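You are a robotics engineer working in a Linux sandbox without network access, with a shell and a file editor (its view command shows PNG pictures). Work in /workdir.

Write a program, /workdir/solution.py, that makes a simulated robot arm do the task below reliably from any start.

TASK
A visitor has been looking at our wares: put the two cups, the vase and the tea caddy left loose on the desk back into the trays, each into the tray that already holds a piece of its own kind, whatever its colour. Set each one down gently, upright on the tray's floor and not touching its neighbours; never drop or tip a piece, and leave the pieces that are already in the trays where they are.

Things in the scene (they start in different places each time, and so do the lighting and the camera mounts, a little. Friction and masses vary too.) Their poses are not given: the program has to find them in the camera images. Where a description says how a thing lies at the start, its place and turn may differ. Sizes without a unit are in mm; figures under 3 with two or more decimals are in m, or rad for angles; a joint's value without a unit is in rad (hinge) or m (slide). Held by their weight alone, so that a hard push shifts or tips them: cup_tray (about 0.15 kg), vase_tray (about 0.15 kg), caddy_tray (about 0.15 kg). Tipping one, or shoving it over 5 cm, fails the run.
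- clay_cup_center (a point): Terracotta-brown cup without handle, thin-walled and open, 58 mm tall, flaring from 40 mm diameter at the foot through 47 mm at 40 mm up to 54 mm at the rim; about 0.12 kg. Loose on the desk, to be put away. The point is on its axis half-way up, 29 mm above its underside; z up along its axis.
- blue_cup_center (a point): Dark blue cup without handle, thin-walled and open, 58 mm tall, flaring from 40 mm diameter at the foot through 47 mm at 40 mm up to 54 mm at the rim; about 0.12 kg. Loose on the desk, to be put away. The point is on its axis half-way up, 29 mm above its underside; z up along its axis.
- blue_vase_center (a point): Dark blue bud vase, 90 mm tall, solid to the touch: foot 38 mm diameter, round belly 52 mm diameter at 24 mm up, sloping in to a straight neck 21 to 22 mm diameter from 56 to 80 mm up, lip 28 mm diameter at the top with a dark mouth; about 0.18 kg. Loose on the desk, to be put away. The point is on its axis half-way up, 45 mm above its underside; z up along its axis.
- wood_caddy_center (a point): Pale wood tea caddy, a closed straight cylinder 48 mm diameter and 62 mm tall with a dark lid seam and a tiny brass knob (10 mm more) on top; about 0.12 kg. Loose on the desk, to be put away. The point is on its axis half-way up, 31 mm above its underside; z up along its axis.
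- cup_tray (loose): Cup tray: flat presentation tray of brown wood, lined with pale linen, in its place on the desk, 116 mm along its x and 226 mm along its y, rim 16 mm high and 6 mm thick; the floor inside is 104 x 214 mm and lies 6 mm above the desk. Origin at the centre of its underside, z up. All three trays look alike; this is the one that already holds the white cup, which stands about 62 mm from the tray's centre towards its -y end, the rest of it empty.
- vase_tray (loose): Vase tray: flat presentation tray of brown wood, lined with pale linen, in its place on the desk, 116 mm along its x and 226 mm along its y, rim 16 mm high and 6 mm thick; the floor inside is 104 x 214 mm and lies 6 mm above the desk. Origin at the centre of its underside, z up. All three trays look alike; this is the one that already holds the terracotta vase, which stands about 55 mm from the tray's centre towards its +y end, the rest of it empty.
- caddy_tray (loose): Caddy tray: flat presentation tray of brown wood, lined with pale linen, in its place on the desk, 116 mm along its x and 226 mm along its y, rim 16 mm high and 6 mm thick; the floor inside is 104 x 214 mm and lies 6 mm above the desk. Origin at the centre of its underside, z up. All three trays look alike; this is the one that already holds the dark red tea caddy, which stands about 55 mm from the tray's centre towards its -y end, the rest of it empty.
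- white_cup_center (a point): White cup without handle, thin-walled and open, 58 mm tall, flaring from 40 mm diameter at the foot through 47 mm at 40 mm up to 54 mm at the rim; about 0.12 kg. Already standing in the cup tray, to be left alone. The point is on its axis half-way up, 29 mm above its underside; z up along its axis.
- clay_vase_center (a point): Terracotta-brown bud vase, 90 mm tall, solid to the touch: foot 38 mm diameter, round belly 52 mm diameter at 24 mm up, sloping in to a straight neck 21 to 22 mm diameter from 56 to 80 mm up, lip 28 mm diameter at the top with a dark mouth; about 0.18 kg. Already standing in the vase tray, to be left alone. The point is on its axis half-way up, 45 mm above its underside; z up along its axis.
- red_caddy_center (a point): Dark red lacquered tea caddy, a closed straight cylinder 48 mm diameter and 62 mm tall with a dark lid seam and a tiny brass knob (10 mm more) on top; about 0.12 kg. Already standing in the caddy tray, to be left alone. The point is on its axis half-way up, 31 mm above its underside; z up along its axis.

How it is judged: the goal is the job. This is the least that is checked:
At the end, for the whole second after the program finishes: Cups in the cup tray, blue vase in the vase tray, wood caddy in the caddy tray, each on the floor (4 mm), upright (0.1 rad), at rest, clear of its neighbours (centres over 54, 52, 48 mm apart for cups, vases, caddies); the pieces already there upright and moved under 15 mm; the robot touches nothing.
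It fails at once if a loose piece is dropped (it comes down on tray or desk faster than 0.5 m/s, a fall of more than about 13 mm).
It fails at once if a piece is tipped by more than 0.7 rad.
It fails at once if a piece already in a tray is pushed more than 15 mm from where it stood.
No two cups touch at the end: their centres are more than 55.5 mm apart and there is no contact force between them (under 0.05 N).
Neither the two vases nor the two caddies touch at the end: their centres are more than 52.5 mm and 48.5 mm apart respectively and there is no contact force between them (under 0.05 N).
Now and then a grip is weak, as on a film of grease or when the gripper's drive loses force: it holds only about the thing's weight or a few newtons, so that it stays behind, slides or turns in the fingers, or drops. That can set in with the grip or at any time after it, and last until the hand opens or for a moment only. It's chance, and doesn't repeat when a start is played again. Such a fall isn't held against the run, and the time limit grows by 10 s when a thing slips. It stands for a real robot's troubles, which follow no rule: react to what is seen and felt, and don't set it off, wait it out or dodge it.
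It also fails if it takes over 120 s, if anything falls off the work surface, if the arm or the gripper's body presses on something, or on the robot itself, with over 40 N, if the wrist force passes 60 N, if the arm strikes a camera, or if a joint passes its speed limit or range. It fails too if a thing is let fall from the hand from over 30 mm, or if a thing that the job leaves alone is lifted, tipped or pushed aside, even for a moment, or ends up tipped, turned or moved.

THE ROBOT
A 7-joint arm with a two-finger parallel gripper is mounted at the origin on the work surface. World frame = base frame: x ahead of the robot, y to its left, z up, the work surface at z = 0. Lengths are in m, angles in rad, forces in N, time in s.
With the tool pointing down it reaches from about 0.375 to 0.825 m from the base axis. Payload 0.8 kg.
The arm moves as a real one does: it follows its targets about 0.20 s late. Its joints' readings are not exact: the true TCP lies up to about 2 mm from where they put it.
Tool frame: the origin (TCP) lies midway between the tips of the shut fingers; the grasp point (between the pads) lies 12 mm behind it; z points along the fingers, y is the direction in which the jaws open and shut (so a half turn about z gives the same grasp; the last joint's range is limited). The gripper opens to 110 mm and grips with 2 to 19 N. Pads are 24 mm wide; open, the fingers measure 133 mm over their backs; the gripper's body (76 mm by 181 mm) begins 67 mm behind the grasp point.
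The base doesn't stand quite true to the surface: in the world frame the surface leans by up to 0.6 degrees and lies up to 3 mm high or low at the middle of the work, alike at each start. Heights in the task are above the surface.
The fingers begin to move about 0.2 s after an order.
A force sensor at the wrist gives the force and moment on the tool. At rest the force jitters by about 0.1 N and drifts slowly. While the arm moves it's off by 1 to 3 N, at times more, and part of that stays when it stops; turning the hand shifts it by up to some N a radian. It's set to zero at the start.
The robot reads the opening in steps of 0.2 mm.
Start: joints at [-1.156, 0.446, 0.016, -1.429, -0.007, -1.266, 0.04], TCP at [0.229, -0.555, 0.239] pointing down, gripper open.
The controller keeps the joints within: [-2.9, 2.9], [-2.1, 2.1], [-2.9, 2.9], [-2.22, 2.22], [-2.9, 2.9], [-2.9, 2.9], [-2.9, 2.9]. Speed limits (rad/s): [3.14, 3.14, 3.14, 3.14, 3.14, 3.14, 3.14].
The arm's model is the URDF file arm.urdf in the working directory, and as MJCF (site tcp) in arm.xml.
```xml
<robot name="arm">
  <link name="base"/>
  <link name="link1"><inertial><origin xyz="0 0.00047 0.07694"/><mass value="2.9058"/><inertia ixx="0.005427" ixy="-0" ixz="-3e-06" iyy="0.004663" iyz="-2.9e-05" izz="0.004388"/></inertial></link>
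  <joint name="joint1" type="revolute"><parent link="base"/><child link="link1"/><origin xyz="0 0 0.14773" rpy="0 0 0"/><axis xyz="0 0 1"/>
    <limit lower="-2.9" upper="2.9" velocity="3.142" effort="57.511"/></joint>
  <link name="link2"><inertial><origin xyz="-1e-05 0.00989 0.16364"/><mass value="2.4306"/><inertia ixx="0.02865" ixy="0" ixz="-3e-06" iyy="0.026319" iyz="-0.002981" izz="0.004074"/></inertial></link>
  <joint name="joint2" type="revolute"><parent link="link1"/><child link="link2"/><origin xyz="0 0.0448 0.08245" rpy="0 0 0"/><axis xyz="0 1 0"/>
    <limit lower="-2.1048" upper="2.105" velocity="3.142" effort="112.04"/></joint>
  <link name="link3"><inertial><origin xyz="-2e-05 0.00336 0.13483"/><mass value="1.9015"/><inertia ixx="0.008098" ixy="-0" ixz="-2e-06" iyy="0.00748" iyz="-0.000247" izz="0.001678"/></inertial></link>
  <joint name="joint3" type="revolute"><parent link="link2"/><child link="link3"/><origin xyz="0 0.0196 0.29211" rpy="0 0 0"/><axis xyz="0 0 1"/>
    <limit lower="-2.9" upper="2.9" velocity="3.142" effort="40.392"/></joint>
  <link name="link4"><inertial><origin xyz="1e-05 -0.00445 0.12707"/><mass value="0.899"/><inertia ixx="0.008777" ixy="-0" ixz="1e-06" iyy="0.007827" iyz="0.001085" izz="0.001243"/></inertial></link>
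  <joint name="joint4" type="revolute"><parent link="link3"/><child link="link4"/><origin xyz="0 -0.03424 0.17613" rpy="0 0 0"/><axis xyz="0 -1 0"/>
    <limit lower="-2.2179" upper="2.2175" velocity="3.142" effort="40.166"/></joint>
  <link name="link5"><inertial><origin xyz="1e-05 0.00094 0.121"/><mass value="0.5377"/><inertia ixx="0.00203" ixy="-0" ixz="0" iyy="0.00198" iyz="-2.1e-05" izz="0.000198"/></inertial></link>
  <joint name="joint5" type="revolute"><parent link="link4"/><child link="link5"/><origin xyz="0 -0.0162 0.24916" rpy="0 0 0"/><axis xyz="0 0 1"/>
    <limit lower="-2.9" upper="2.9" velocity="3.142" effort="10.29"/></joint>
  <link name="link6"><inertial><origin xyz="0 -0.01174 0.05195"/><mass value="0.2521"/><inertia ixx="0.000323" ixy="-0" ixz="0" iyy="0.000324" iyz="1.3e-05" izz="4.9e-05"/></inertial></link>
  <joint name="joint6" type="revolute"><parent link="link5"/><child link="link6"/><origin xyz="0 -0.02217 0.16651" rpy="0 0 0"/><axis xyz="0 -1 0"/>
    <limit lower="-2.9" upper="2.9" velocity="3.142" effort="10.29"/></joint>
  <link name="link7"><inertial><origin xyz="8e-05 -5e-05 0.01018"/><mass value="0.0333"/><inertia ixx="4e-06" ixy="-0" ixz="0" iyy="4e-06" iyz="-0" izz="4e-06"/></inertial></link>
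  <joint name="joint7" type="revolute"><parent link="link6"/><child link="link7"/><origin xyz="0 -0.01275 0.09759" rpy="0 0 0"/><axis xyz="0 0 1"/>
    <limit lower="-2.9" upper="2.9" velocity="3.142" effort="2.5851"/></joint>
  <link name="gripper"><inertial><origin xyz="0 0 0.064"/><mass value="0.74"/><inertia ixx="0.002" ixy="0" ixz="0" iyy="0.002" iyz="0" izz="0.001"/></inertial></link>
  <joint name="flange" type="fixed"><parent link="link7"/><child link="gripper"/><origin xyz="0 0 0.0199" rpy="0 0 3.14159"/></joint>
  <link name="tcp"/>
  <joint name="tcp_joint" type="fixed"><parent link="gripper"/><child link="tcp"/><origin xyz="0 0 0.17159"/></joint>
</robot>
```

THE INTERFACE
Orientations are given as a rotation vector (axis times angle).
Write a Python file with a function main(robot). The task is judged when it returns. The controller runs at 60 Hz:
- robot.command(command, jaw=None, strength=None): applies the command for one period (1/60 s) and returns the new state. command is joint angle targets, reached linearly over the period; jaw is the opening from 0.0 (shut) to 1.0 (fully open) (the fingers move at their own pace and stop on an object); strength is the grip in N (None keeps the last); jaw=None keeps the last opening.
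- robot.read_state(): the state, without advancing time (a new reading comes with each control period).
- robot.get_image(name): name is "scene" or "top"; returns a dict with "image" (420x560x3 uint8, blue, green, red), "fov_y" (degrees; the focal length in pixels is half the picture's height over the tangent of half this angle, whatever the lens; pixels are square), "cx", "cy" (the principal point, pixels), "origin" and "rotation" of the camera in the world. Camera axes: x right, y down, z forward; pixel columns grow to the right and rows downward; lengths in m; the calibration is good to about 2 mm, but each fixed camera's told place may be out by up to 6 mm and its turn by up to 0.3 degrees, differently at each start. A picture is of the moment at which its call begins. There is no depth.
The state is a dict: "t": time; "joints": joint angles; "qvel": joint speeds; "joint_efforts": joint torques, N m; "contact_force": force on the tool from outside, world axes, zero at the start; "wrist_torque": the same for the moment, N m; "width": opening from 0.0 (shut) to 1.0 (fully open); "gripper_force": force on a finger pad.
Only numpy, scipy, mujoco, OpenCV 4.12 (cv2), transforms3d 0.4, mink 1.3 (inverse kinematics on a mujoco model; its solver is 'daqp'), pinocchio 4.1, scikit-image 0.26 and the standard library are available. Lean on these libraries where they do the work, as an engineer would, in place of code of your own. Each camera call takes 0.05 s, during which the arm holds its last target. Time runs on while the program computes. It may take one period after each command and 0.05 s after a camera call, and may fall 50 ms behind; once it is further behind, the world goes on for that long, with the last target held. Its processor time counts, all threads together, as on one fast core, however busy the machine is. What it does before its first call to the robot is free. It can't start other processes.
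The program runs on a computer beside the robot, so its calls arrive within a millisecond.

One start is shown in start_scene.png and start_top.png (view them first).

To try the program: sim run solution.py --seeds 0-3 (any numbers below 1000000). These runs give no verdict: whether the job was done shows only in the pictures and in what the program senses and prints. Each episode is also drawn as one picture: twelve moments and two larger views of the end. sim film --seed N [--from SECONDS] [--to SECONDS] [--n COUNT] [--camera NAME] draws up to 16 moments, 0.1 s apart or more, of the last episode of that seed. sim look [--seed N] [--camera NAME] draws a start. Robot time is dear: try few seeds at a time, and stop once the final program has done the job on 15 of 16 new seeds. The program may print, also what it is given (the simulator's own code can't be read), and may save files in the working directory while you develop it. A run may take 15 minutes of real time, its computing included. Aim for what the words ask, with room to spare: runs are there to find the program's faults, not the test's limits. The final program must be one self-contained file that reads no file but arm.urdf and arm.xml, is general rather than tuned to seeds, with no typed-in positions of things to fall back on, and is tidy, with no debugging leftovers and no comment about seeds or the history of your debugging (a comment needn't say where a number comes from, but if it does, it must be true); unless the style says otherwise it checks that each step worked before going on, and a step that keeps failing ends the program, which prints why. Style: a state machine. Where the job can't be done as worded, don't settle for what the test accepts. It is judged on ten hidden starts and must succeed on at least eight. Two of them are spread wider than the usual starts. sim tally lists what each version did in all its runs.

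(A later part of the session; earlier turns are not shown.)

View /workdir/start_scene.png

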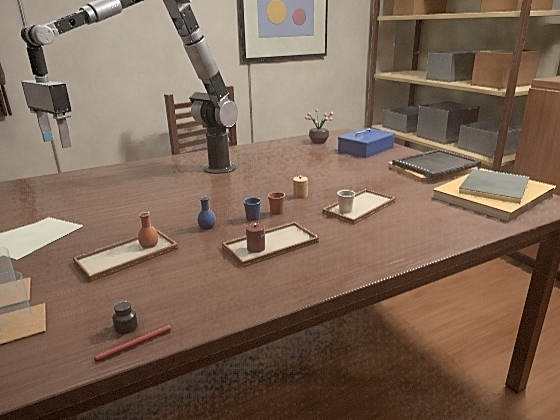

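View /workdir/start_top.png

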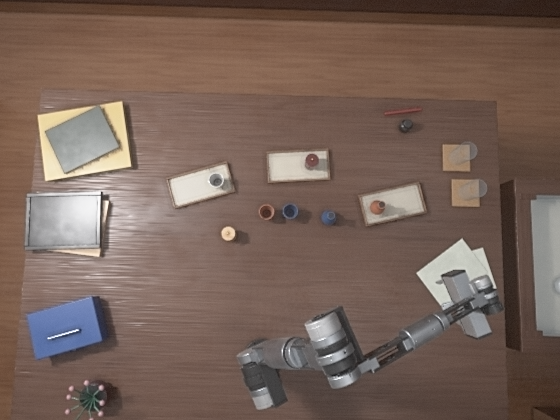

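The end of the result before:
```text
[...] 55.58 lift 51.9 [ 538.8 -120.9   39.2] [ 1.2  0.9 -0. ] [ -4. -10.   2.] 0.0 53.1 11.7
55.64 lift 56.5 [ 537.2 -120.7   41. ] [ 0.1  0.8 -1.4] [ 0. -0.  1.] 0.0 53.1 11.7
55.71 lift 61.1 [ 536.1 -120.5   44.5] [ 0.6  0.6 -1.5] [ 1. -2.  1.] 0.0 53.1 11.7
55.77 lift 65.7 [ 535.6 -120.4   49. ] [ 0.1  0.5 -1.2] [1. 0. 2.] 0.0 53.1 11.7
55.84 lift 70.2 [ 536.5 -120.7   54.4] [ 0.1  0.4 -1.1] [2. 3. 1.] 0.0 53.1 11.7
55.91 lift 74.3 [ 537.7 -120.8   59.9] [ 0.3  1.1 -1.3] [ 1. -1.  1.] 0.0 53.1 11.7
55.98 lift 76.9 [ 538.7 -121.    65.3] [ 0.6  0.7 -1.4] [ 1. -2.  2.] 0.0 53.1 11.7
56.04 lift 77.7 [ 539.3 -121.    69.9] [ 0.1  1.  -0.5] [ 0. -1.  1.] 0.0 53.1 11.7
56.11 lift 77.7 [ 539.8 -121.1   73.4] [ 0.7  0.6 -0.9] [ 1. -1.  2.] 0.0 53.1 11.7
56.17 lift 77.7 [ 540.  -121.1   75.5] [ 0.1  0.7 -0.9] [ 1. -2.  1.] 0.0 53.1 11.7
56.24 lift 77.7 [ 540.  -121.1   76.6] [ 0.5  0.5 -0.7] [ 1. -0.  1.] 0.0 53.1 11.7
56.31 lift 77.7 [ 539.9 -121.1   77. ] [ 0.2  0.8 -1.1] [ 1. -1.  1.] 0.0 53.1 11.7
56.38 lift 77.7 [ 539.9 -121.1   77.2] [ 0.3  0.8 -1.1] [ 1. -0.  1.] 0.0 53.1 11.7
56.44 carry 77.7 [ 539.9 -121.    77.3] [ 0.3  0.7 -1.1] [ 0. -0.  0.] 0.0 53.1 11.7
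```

```bash
cd /workdir; sim run dev.py --seeds 12-17 > r1.txt; grep -v -e mark -e ' | ' -e drawn -e room r1.txt | cut -c1-200 | sed 's/ (.\(blue\|clay\|wood\).*//'
```

```text
seed 12: ran (69.02 s, 1.3 s of it while the program computed)
  peaks (forces smoothed over 0.04 s; joint_speed as a share of its limit): {'wrist_N': 2.4, 'joint_speed': 0.54}
  printed:
       7.3 survey [[0.17, 0.15, 0.09, 0.0, 0.0], [1.97, 2.17],
          gaps [113.8 384.6  99.2 162.5 113.8  76.8 124.4 195.5]
      7.3 s  fetching the blue vase
       12.6 width 22.18 9.88 [ 0.2  0.2 -0.2]
       13.9 weight 1.59
       18.9 touch landed -0.13 3.38 3.51 22.18
       22.6 miss [-1.  1.]
          gaps [177.2 384.9  99.2 162.4  47.1  26.2 124.3 195.7]
     22.6 s  fetching the wood caddy
       27.0 width 47.89 12.0 [-0.2 -0.   0.4]
       28.1 weight 1.6
       33.9 touch landed 0.75 2.22 2.34 47.89
       37.1 miss [-0.5  0.2]
          gaps [177.6 384.6  99.6 162.4  46.9  26.2  50.3  27.5]
     37.1 s  fetching the blue cup
       41.8 width 53.28 11.77 [-0.5  0.5  1.3]
       42.9 weight 2.96
       47.7 touch landed -0.35 3.62 3.92 53.28
       50.4 miss [-5.6  0.1]
          gaps [177.7 385.   79.    9.   47.   26.4  50.   27.7]
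     50.4 s  fetching the clay cup
       55.4 width 52.86 11.51 [-0.3 -0.5  2.1]
       56.5 weight 3.55
       63.8 touch landed -0.54 3.49 3.62 52.86
       67.3 miss [-1.  -0.5]
          gaps [16.8 15.5 20.5  7.9 46.7 25.9 50.  27.6]
     67.3 s  all four pieces stand in their trays
    log 2950445
seed 13: ran (70.85 s, 1.22 s of it while the program computed)
  peaks (forces smoothed over 0.04 s; joint_speed as a share of its limit): {'wrist_N': 2.92, 'joint_speed': 0.54}
  printed:
       7.3 survey [[0.15, 0.13, 0.12, 0.0, 0.0], [1.87, 2.09],
          gaps [ 55.3 231.3 146.  490.8 123.3 383.3  55.3 181.9]
      7.3 s  fetching the blue cup
       12.3 width 52.65 12.0 [ 0.7 -0.5  0.1]
       13.4 weight 1.17
       20.5 touch landed -1.6 3.9 3.98 52.65
       23.4 miss [-6.7  3.5]
          gaps [ 55.2 230.4  57.1   7.6  57.1 383.4  55.2 181.5]
     23.4 s  fetching the blue vase
       28.3 width 21.56 10.91 [0.5 0.5 2.6]
       29.6 weight 4.77
       36.2 touch landed 1.17 3.57 3.62 21.56
       39.8 miss [-0.8  0.2]
          gaps [ 55.1 230.3  82.5   7.6  51.6  26.9  55.1 181.5]
     39.8 s  fetching the wood caddy
       44.4 width 47.89 12.0 [ 0.4 -0.3 -0. ]
       45.5 weight 1.42
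       50.7 touch landed -1.18 2.31 2.93 47.89
       54.0 miss [-1.2  0.9]
          gaps [179.9 230.6  82.9   7.1  51.3  26.5  46.6  26.9]
     54.0 s  fetching the clay cup
       58.8 width 51.83 12.0 [ 0.5 -0.9  0.9]
       59.9 weight 2.2
       66.3 touch landed -1.09 3.7 3.81 51.83
       69.2 miss [1.9 0.8]
          gaps [17.5 12.8 17.5  9.2 51.5 26.6 47.  26.6]
     69.2 s  all four pieces stand in their trays
    log 3097458
seed 14: ran (73.75 s, 1.25 s of it while the program computed)
  peaks (forces smoothed over 0.04 s; joint_speed as a share of its limit): {'wrist_N': 2.6, 'joint_speed': 0.54}
  printed:
       7.3 survey [[0.15, 0.12, 0.12, 0.03, 0.0], [1.91, 2.11],
          gaps [131.6 109.6  41.8 347.3  93.9 538.   41.8 175.9]
      7.3 s  fetching the clay cup
       12.3 width 53.28 12.0 [ 0.2 -0.3 -0.1]
       13.4 weight 1.37
       19.0 touch landed -0.67 3.77 3.8 53.28
       22.9 miss [0.2 1.7]
          gaps [ 80.8  12.9  41.9 347.6  94.2 538.2  41.9 176. ]
     22.9 s  fetching the wood caddy
       27.4 width 47.89 12.0 [0.2 0.1 0.2]
       28.5 weight 1.64
       34.5 touch landed -0.89 2.82 3.25 47.89
       37.9 miss [-2.3  2.3]
          gaps [ 80.7  13.  152.7 347.6  94.  538.1  60.6  26. ]
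     37.9 s  fetching the blue vase
       43.1 width 21.35 11.34 [0.3 0.1 0.3]
       44.4 weight 2.51
       52.8 touch landed 1.38 2.22 2.73 21.35
       55.9 miss [-1.4  0.4]
          gaps [ 80.7  13.  152.6 347.5  38.4  26.1  60.8  25.8]
     55.9 s  fetching the blue cup
       60.3 width 51.83 12.0 [0.1 0.1 0.2]
       61.4 weight 1.58
       68.2 touch landed -1.17 3.7 3.79 51.83
       71.9 miss [-4.6  4.8]
          gaps [15.3 12.4 15.3 11.  38.8 26.4 60.7 26. ]
     71.9 s  all four pieces stand in their trays
    log 3066120
seed 15: ran (70.68 s, 1.15 s of it while the program computed)
  peaks (forces smoothed over 0.04 s; joint_speed as a share of its limit): {'wrist_N': 2.33, 'joint_speed': 0.54}
  printed:
       7.3 survey [[0.17, 0.16, 0.11, 0.0, 0.0], [1.88, 2.12],
          gaps [ 89.4 180.9  51.7  43.7  89.4 309.7  51.7 444. ]
      7.3 s  fetching the clay cup
       12.3 width 52.24 11.49 [-0.9 -0.3  2.5]
       13.4 weight 3.34
       18.6 touch landed 0.23 2.37 2.94 52.24
       21.7 miss [ 0.9 -0. ]
          gaps [ 21.   16.   51.9  43.2  88.  309.4  51.9 443.2]
     21.7 s  fetching the wood caddy
       26.1 width 47.89 12.0 [-0.3  0.1  0.4]
       27.3 weight 1.05
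       34.5 touch landed -0.21 3.07 3.19 47.89
       38.4 miss [-1.2  1.8]
          gaps [ 20.9  16.   88.   43.3  88.  309.4  46.5  27.4]
     38.4 s  fetching the blue vase
       43.5 width 21.77 9.65 [-0.1  0.3  0.6]
       44.8 weight 1.98
       52.3 touch landed 1.73 2.29 2.88 21.35
       54.9 miss [-2.2  1.2]
          gaps [21.5 15.9 88.2 43.2 53.3 25.2 46.4 27.5]
     54.9 s  fetching the blue cup
       59.4 width 53.28 11.51 [-0.8 -0.2  2.5]
       60.5 weight 3.76
       65.7 touch landed 0.1 2.62 2.68 53.28
       69.0 miss [0.8 1. ]
          gaps [19.9 16.3 19.9 14.3 53.3 25.2 46.8 27.3]
     69.0 s  all four pieces stand in their trays
    log 2828770
seed 16: ran (64.93 s, 1.36 s of it while the program computed)
  peaks (forces smoothed over 0.04 s; joint_speed as a share of its limit): {'wrist_N': 5.44, 'joint_speed': 0.54}
  printed:
       7.3 survey [[0.18, 0.18, 0.14, 0.0, 0.0], [2.02, 2.23],
          gaps [ 35.5  35.5  35.5 117.3  66.5  36.8  66.5 113.8]
      7.3 s  fetching the blue vase
       12.6 width 21.35 11.59 [0.2 0.7 0.2]
       13.9 weight 1.88
       18.8 touch landed -0.68 4.41 4.75 21.35
       22.4 miss [-0.8  1.2]
          gaps [ 35.3  35.9  35.3 117.6  41.3  27.3 100.2 113.8]
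     22.4 s  fetching the wood caddy
       27.4 width 47.89 12.0 [0.5 0.6 0.3]
       28.5 weight 1.76
       33.1 touch landed 0.79 3.75 3.83 47.89
       36.5 miss [-1.1  0. ]
          gaps [ 35.4  35.8  35.4 117.6  41.2  26.9  43.6  27.8]
     36.5 s  fetching the clay cup
       41.2 width 52.86 11.98 [ 0.  -0.1  0.4]
       42.3 weight 1.83
       46.8 touch landed 0.33 6.52 6.65 52.86
       49.6 miss [-3.6 -1.2]
          gaps [ 18.1  11.1 109.7 117.5  41.2  27.   43.7  27.9]
     49.6 s  fetching the blue cup
       54.3 width 52.24 12.0 [0.1 0.2 0.5]
       55.4 weight 1.82
       60.3 touch landed 0.55 5.62 5.73 52.24
       63.2 miss [ 0.8 -2.2]
          gaps [17.8 11.1 17.8 15.8 41.6 27.  43.7 27.7]
     63.2 s  all four pieces stand in their trays
    log 2863676
seed 17: ran (68.88 s, 1.51 s of it while the program computed)
  peaks (forces smoothed over 0.04 s; joint_speed as a share of its limit): {'wrist_N': 2.58, 'joint_speed': 0.54}
  printed:
       7.3 survey [[0.14, 0.14, 0.09, 0.0, 0.0], [1.95, 2.17],
          gaps [ 34.6 144.5  34.6  86.4  78.1 113.1  78.1 202.2]
      7.3 s  fetching the blue cup
       12.7 width 51.2 10.57 [-0.2 -0.6  0.2]
       13.8 weight 1.22
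       18.7 touch landed -1.37 1.66 1.73 51.2
       22.1 miss [ 2.9 -2.6]
          gaps [ 93.4 147.8  72.5  15.   78.2 113.1  78.2 202. ]
     22.1 s  fetching the blue vase
       26.8 width 21.35 11.48 [-0.3 -0.5 -0.1]
       28.1 weight 1.51
       34.5 touch landed -1.18 2.26 2.36 21.35
       37.0 miss [-0.5 -0.6]
          gaps [ 93.8 148.   72.5  15.   36.2  26.9  93.8 202.2]
     37.0 s  fetching the wood caddy
       41.8 width 47.89 12.0 [-0.4  0.2  0.5]
       42.9 weight 1.55
       48.9 touch landed 1.8 2.77 2.9 47.89
       52.7 miss [-2.   1.9]
          gaps [124.5 148.   72.5  15.   36.5  26.8  40.5  26.5]
     52.7 s  fetching the clay cup
       57.6 width 52.65 11.51 [-0.5 -0.6  2.8]
       58.7 weight 4.21
       63.9 touch landed -1.31 2.72 2.96 52.65
       67.2 miss [-1.1  3.3]
          gaps [12.2 13.  12.2 15.1 36.5 27.  40.5 26.6]
     67.2 s  all four pieces stand in their trays
    log 3134682
6 run
```

```bash
cd /workdir; cat > l2.py <<'E'
import pickle,numpy as np,sys,mujoco,glob
m=mujoco.MjModel.from_xml_path('arm.xml'); d=mujoco.MjData(m)
def fk(q): d.qpos[:]=q; mujoco.mj_kinematics(m,d); return d.site_xpos[0]*1000,d.site_xmat[0].reshape(3,3).copy()
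np.set_printoptions(suppress=True,linewidth=200,precision=1)
for f in sorted(glob.glob('logs/*')):
    log,im,tr=pickle.load(open(f,'rb')); at=lambda t:min(log,key=lambda l:abs(l['t']-t))
    for t,a in tr:
        if a[0]=='room': goal=a[2]
        if a[0]=='width': w=a[1]; Rp=fk(at(t)['joints'])[1]; pp=fk(at(t)['joints'])[0]
        if a[0]=='touch': p,R=fk(at(t)['joints']); e=a[2]
        if a[0]=='miss' and w>50: print(f,'%.0f'%t,'w %.1f'%w,'miss',a[1],'tool',a[1]@R[:2,:2],'armerr',p[:2]-goal,'dz %.1f'%e,'yaw-bearing pick %.0f place %.0f'%(np.degrees(np.arctan2(Rp[1,0],Rp[0,0])-np.arctan2(pp[1],pp[0])),np.degrees(np.arctan2(R[1,0],R[0,0])-np.arctan2(p[1],p[0]))),p[:2])
E
python l2.py; sim film --seed 13 --from 11.5 --to 21.5 --n 9 --camera scene
```

```text
logs/2754575.pkl 22 w 52.0 miss [-1.8  3.4] tool [-0.2 -3.8] armerr [0.1 0.1] dz 1.1 yaw-bearing pick 0 place -26 [383.  460.2]
logs/2754575.pkl 67 w 53.1 miss [-3.4  3.1] tool [-3.8  2.7] armerr [0.  0.1] dz 1.5 yaw-bearing pick 0 place -124 [369.6 392.9]
logs/2828770.pkl 22 w 52.2 miss [ 0.9 -0. ] tool [0.3 0.9] armerr [0.2 0.1] dz 0.2 yaw-bearing pick 0 place 75 [648.7 -85.4]
logs/2828770.pkl 69 w 53.3 miss [0.8 1. ] tool [ 1.2 -0.4] armerr [ 0.2 -0.2] dz 0.1 yaw-bearing pick 0 place 35 [692.8 -27.2]
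logs/2863676.pkl 50 w 52.9 miss [-3.6 -1.2] tool [-0.8  3.7] armerr [ 0.  -0.2] dz 0.3 yaw-bearing pick -25 place -28 [ 383.9 -235.8]
logs/2863676.pkl 63 w 52.2 miss [ 0.8 -2.2] tool [-0.8  2.2] armerr [ 0.2 -0.1] dz 0.6 yaw-bearing pick 0 place 63 [ 419.  -175.2]
logs/2929605.pkl 23 w 52.9 miss [ 1.1 -0.2] tool [0.9 0.7] armerr [ 0.2 -0.1] dz 0.9 yaw-bearing pick 0 place 50 [ 529.7 -245.1]
logs/2929605.pkl 67 w 53.1 miss [ 1.4 -0.9] tool [-0.6  1.5] armerr [ 0.2 -0.1] dz 3.9 yaw-bearing pick 0 place 98 [ 521.  -174.1]
logs/2950445.pkl 50 w 53.3 miss [-5.6  0.1] tool [-5.5  1.2] armerr [ 0.2 -0.1] dz -0.3 yaw-bearing pick -0 place 23 [ 485.2 -348. ]
logs/2950445.pkl 67 w 52.9 miss [-1.  -0.5] tool [-0.6 -1. ] armerr [ 0.2 -0. ] dz -0.5 yaw-bearing pick 0 place 124 [ 502.4 -417.7]
logs/3066120.pkl 23 w 53.3 miss [0.2 1.7] tool [ 0.6 -1.6] armerr [0.  0.2] dz -0.7 yaw-bearing pick 0 place -30 [471.4 420.6]
logs/3066120.pkl 72 w 51.8 miss [-4.6  4.8] tool [-5.3  3.9] armerr [0.2 0.1] dz -1.2 yaw-bearing pick 0 place -120 [455.9 351.2]
logs/3097458.pkl 23 w 52.7 miss [-6.7  3.5] tool [-3.9 -6.4] armerr [ 0.2 -0.1] dz -1.6 yaw-bearing pick 0 place 63 [ 490.9 -303.2]
logs/3097458.pkl 69 w 51.8 miss [1.9 0.8] tool [-0.8 -1.9] armerr [-0.  -0.2] dz -1.1 yaw-bearing pick 0 place -55 [ 512.7 -367. ]
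logs/3134682.pkl 22 w 51.2 miss [ 2.9 -2.6] tool [2.  3.4] armerr [0.3 0. ] dz -1.4 yaw-bearing pick 0 place 13 [683.4  51.2]
logs/3134682.pkl 67 w 52.7 miss [-1.1  3.3] tool [ 3.1 -1.6] armerr [0.2 0. ] dz -1.3 yaw-bearing pick 0 place 83 [650.2 -10.1]
picture: /workdir/pics/part_0_13.png
```

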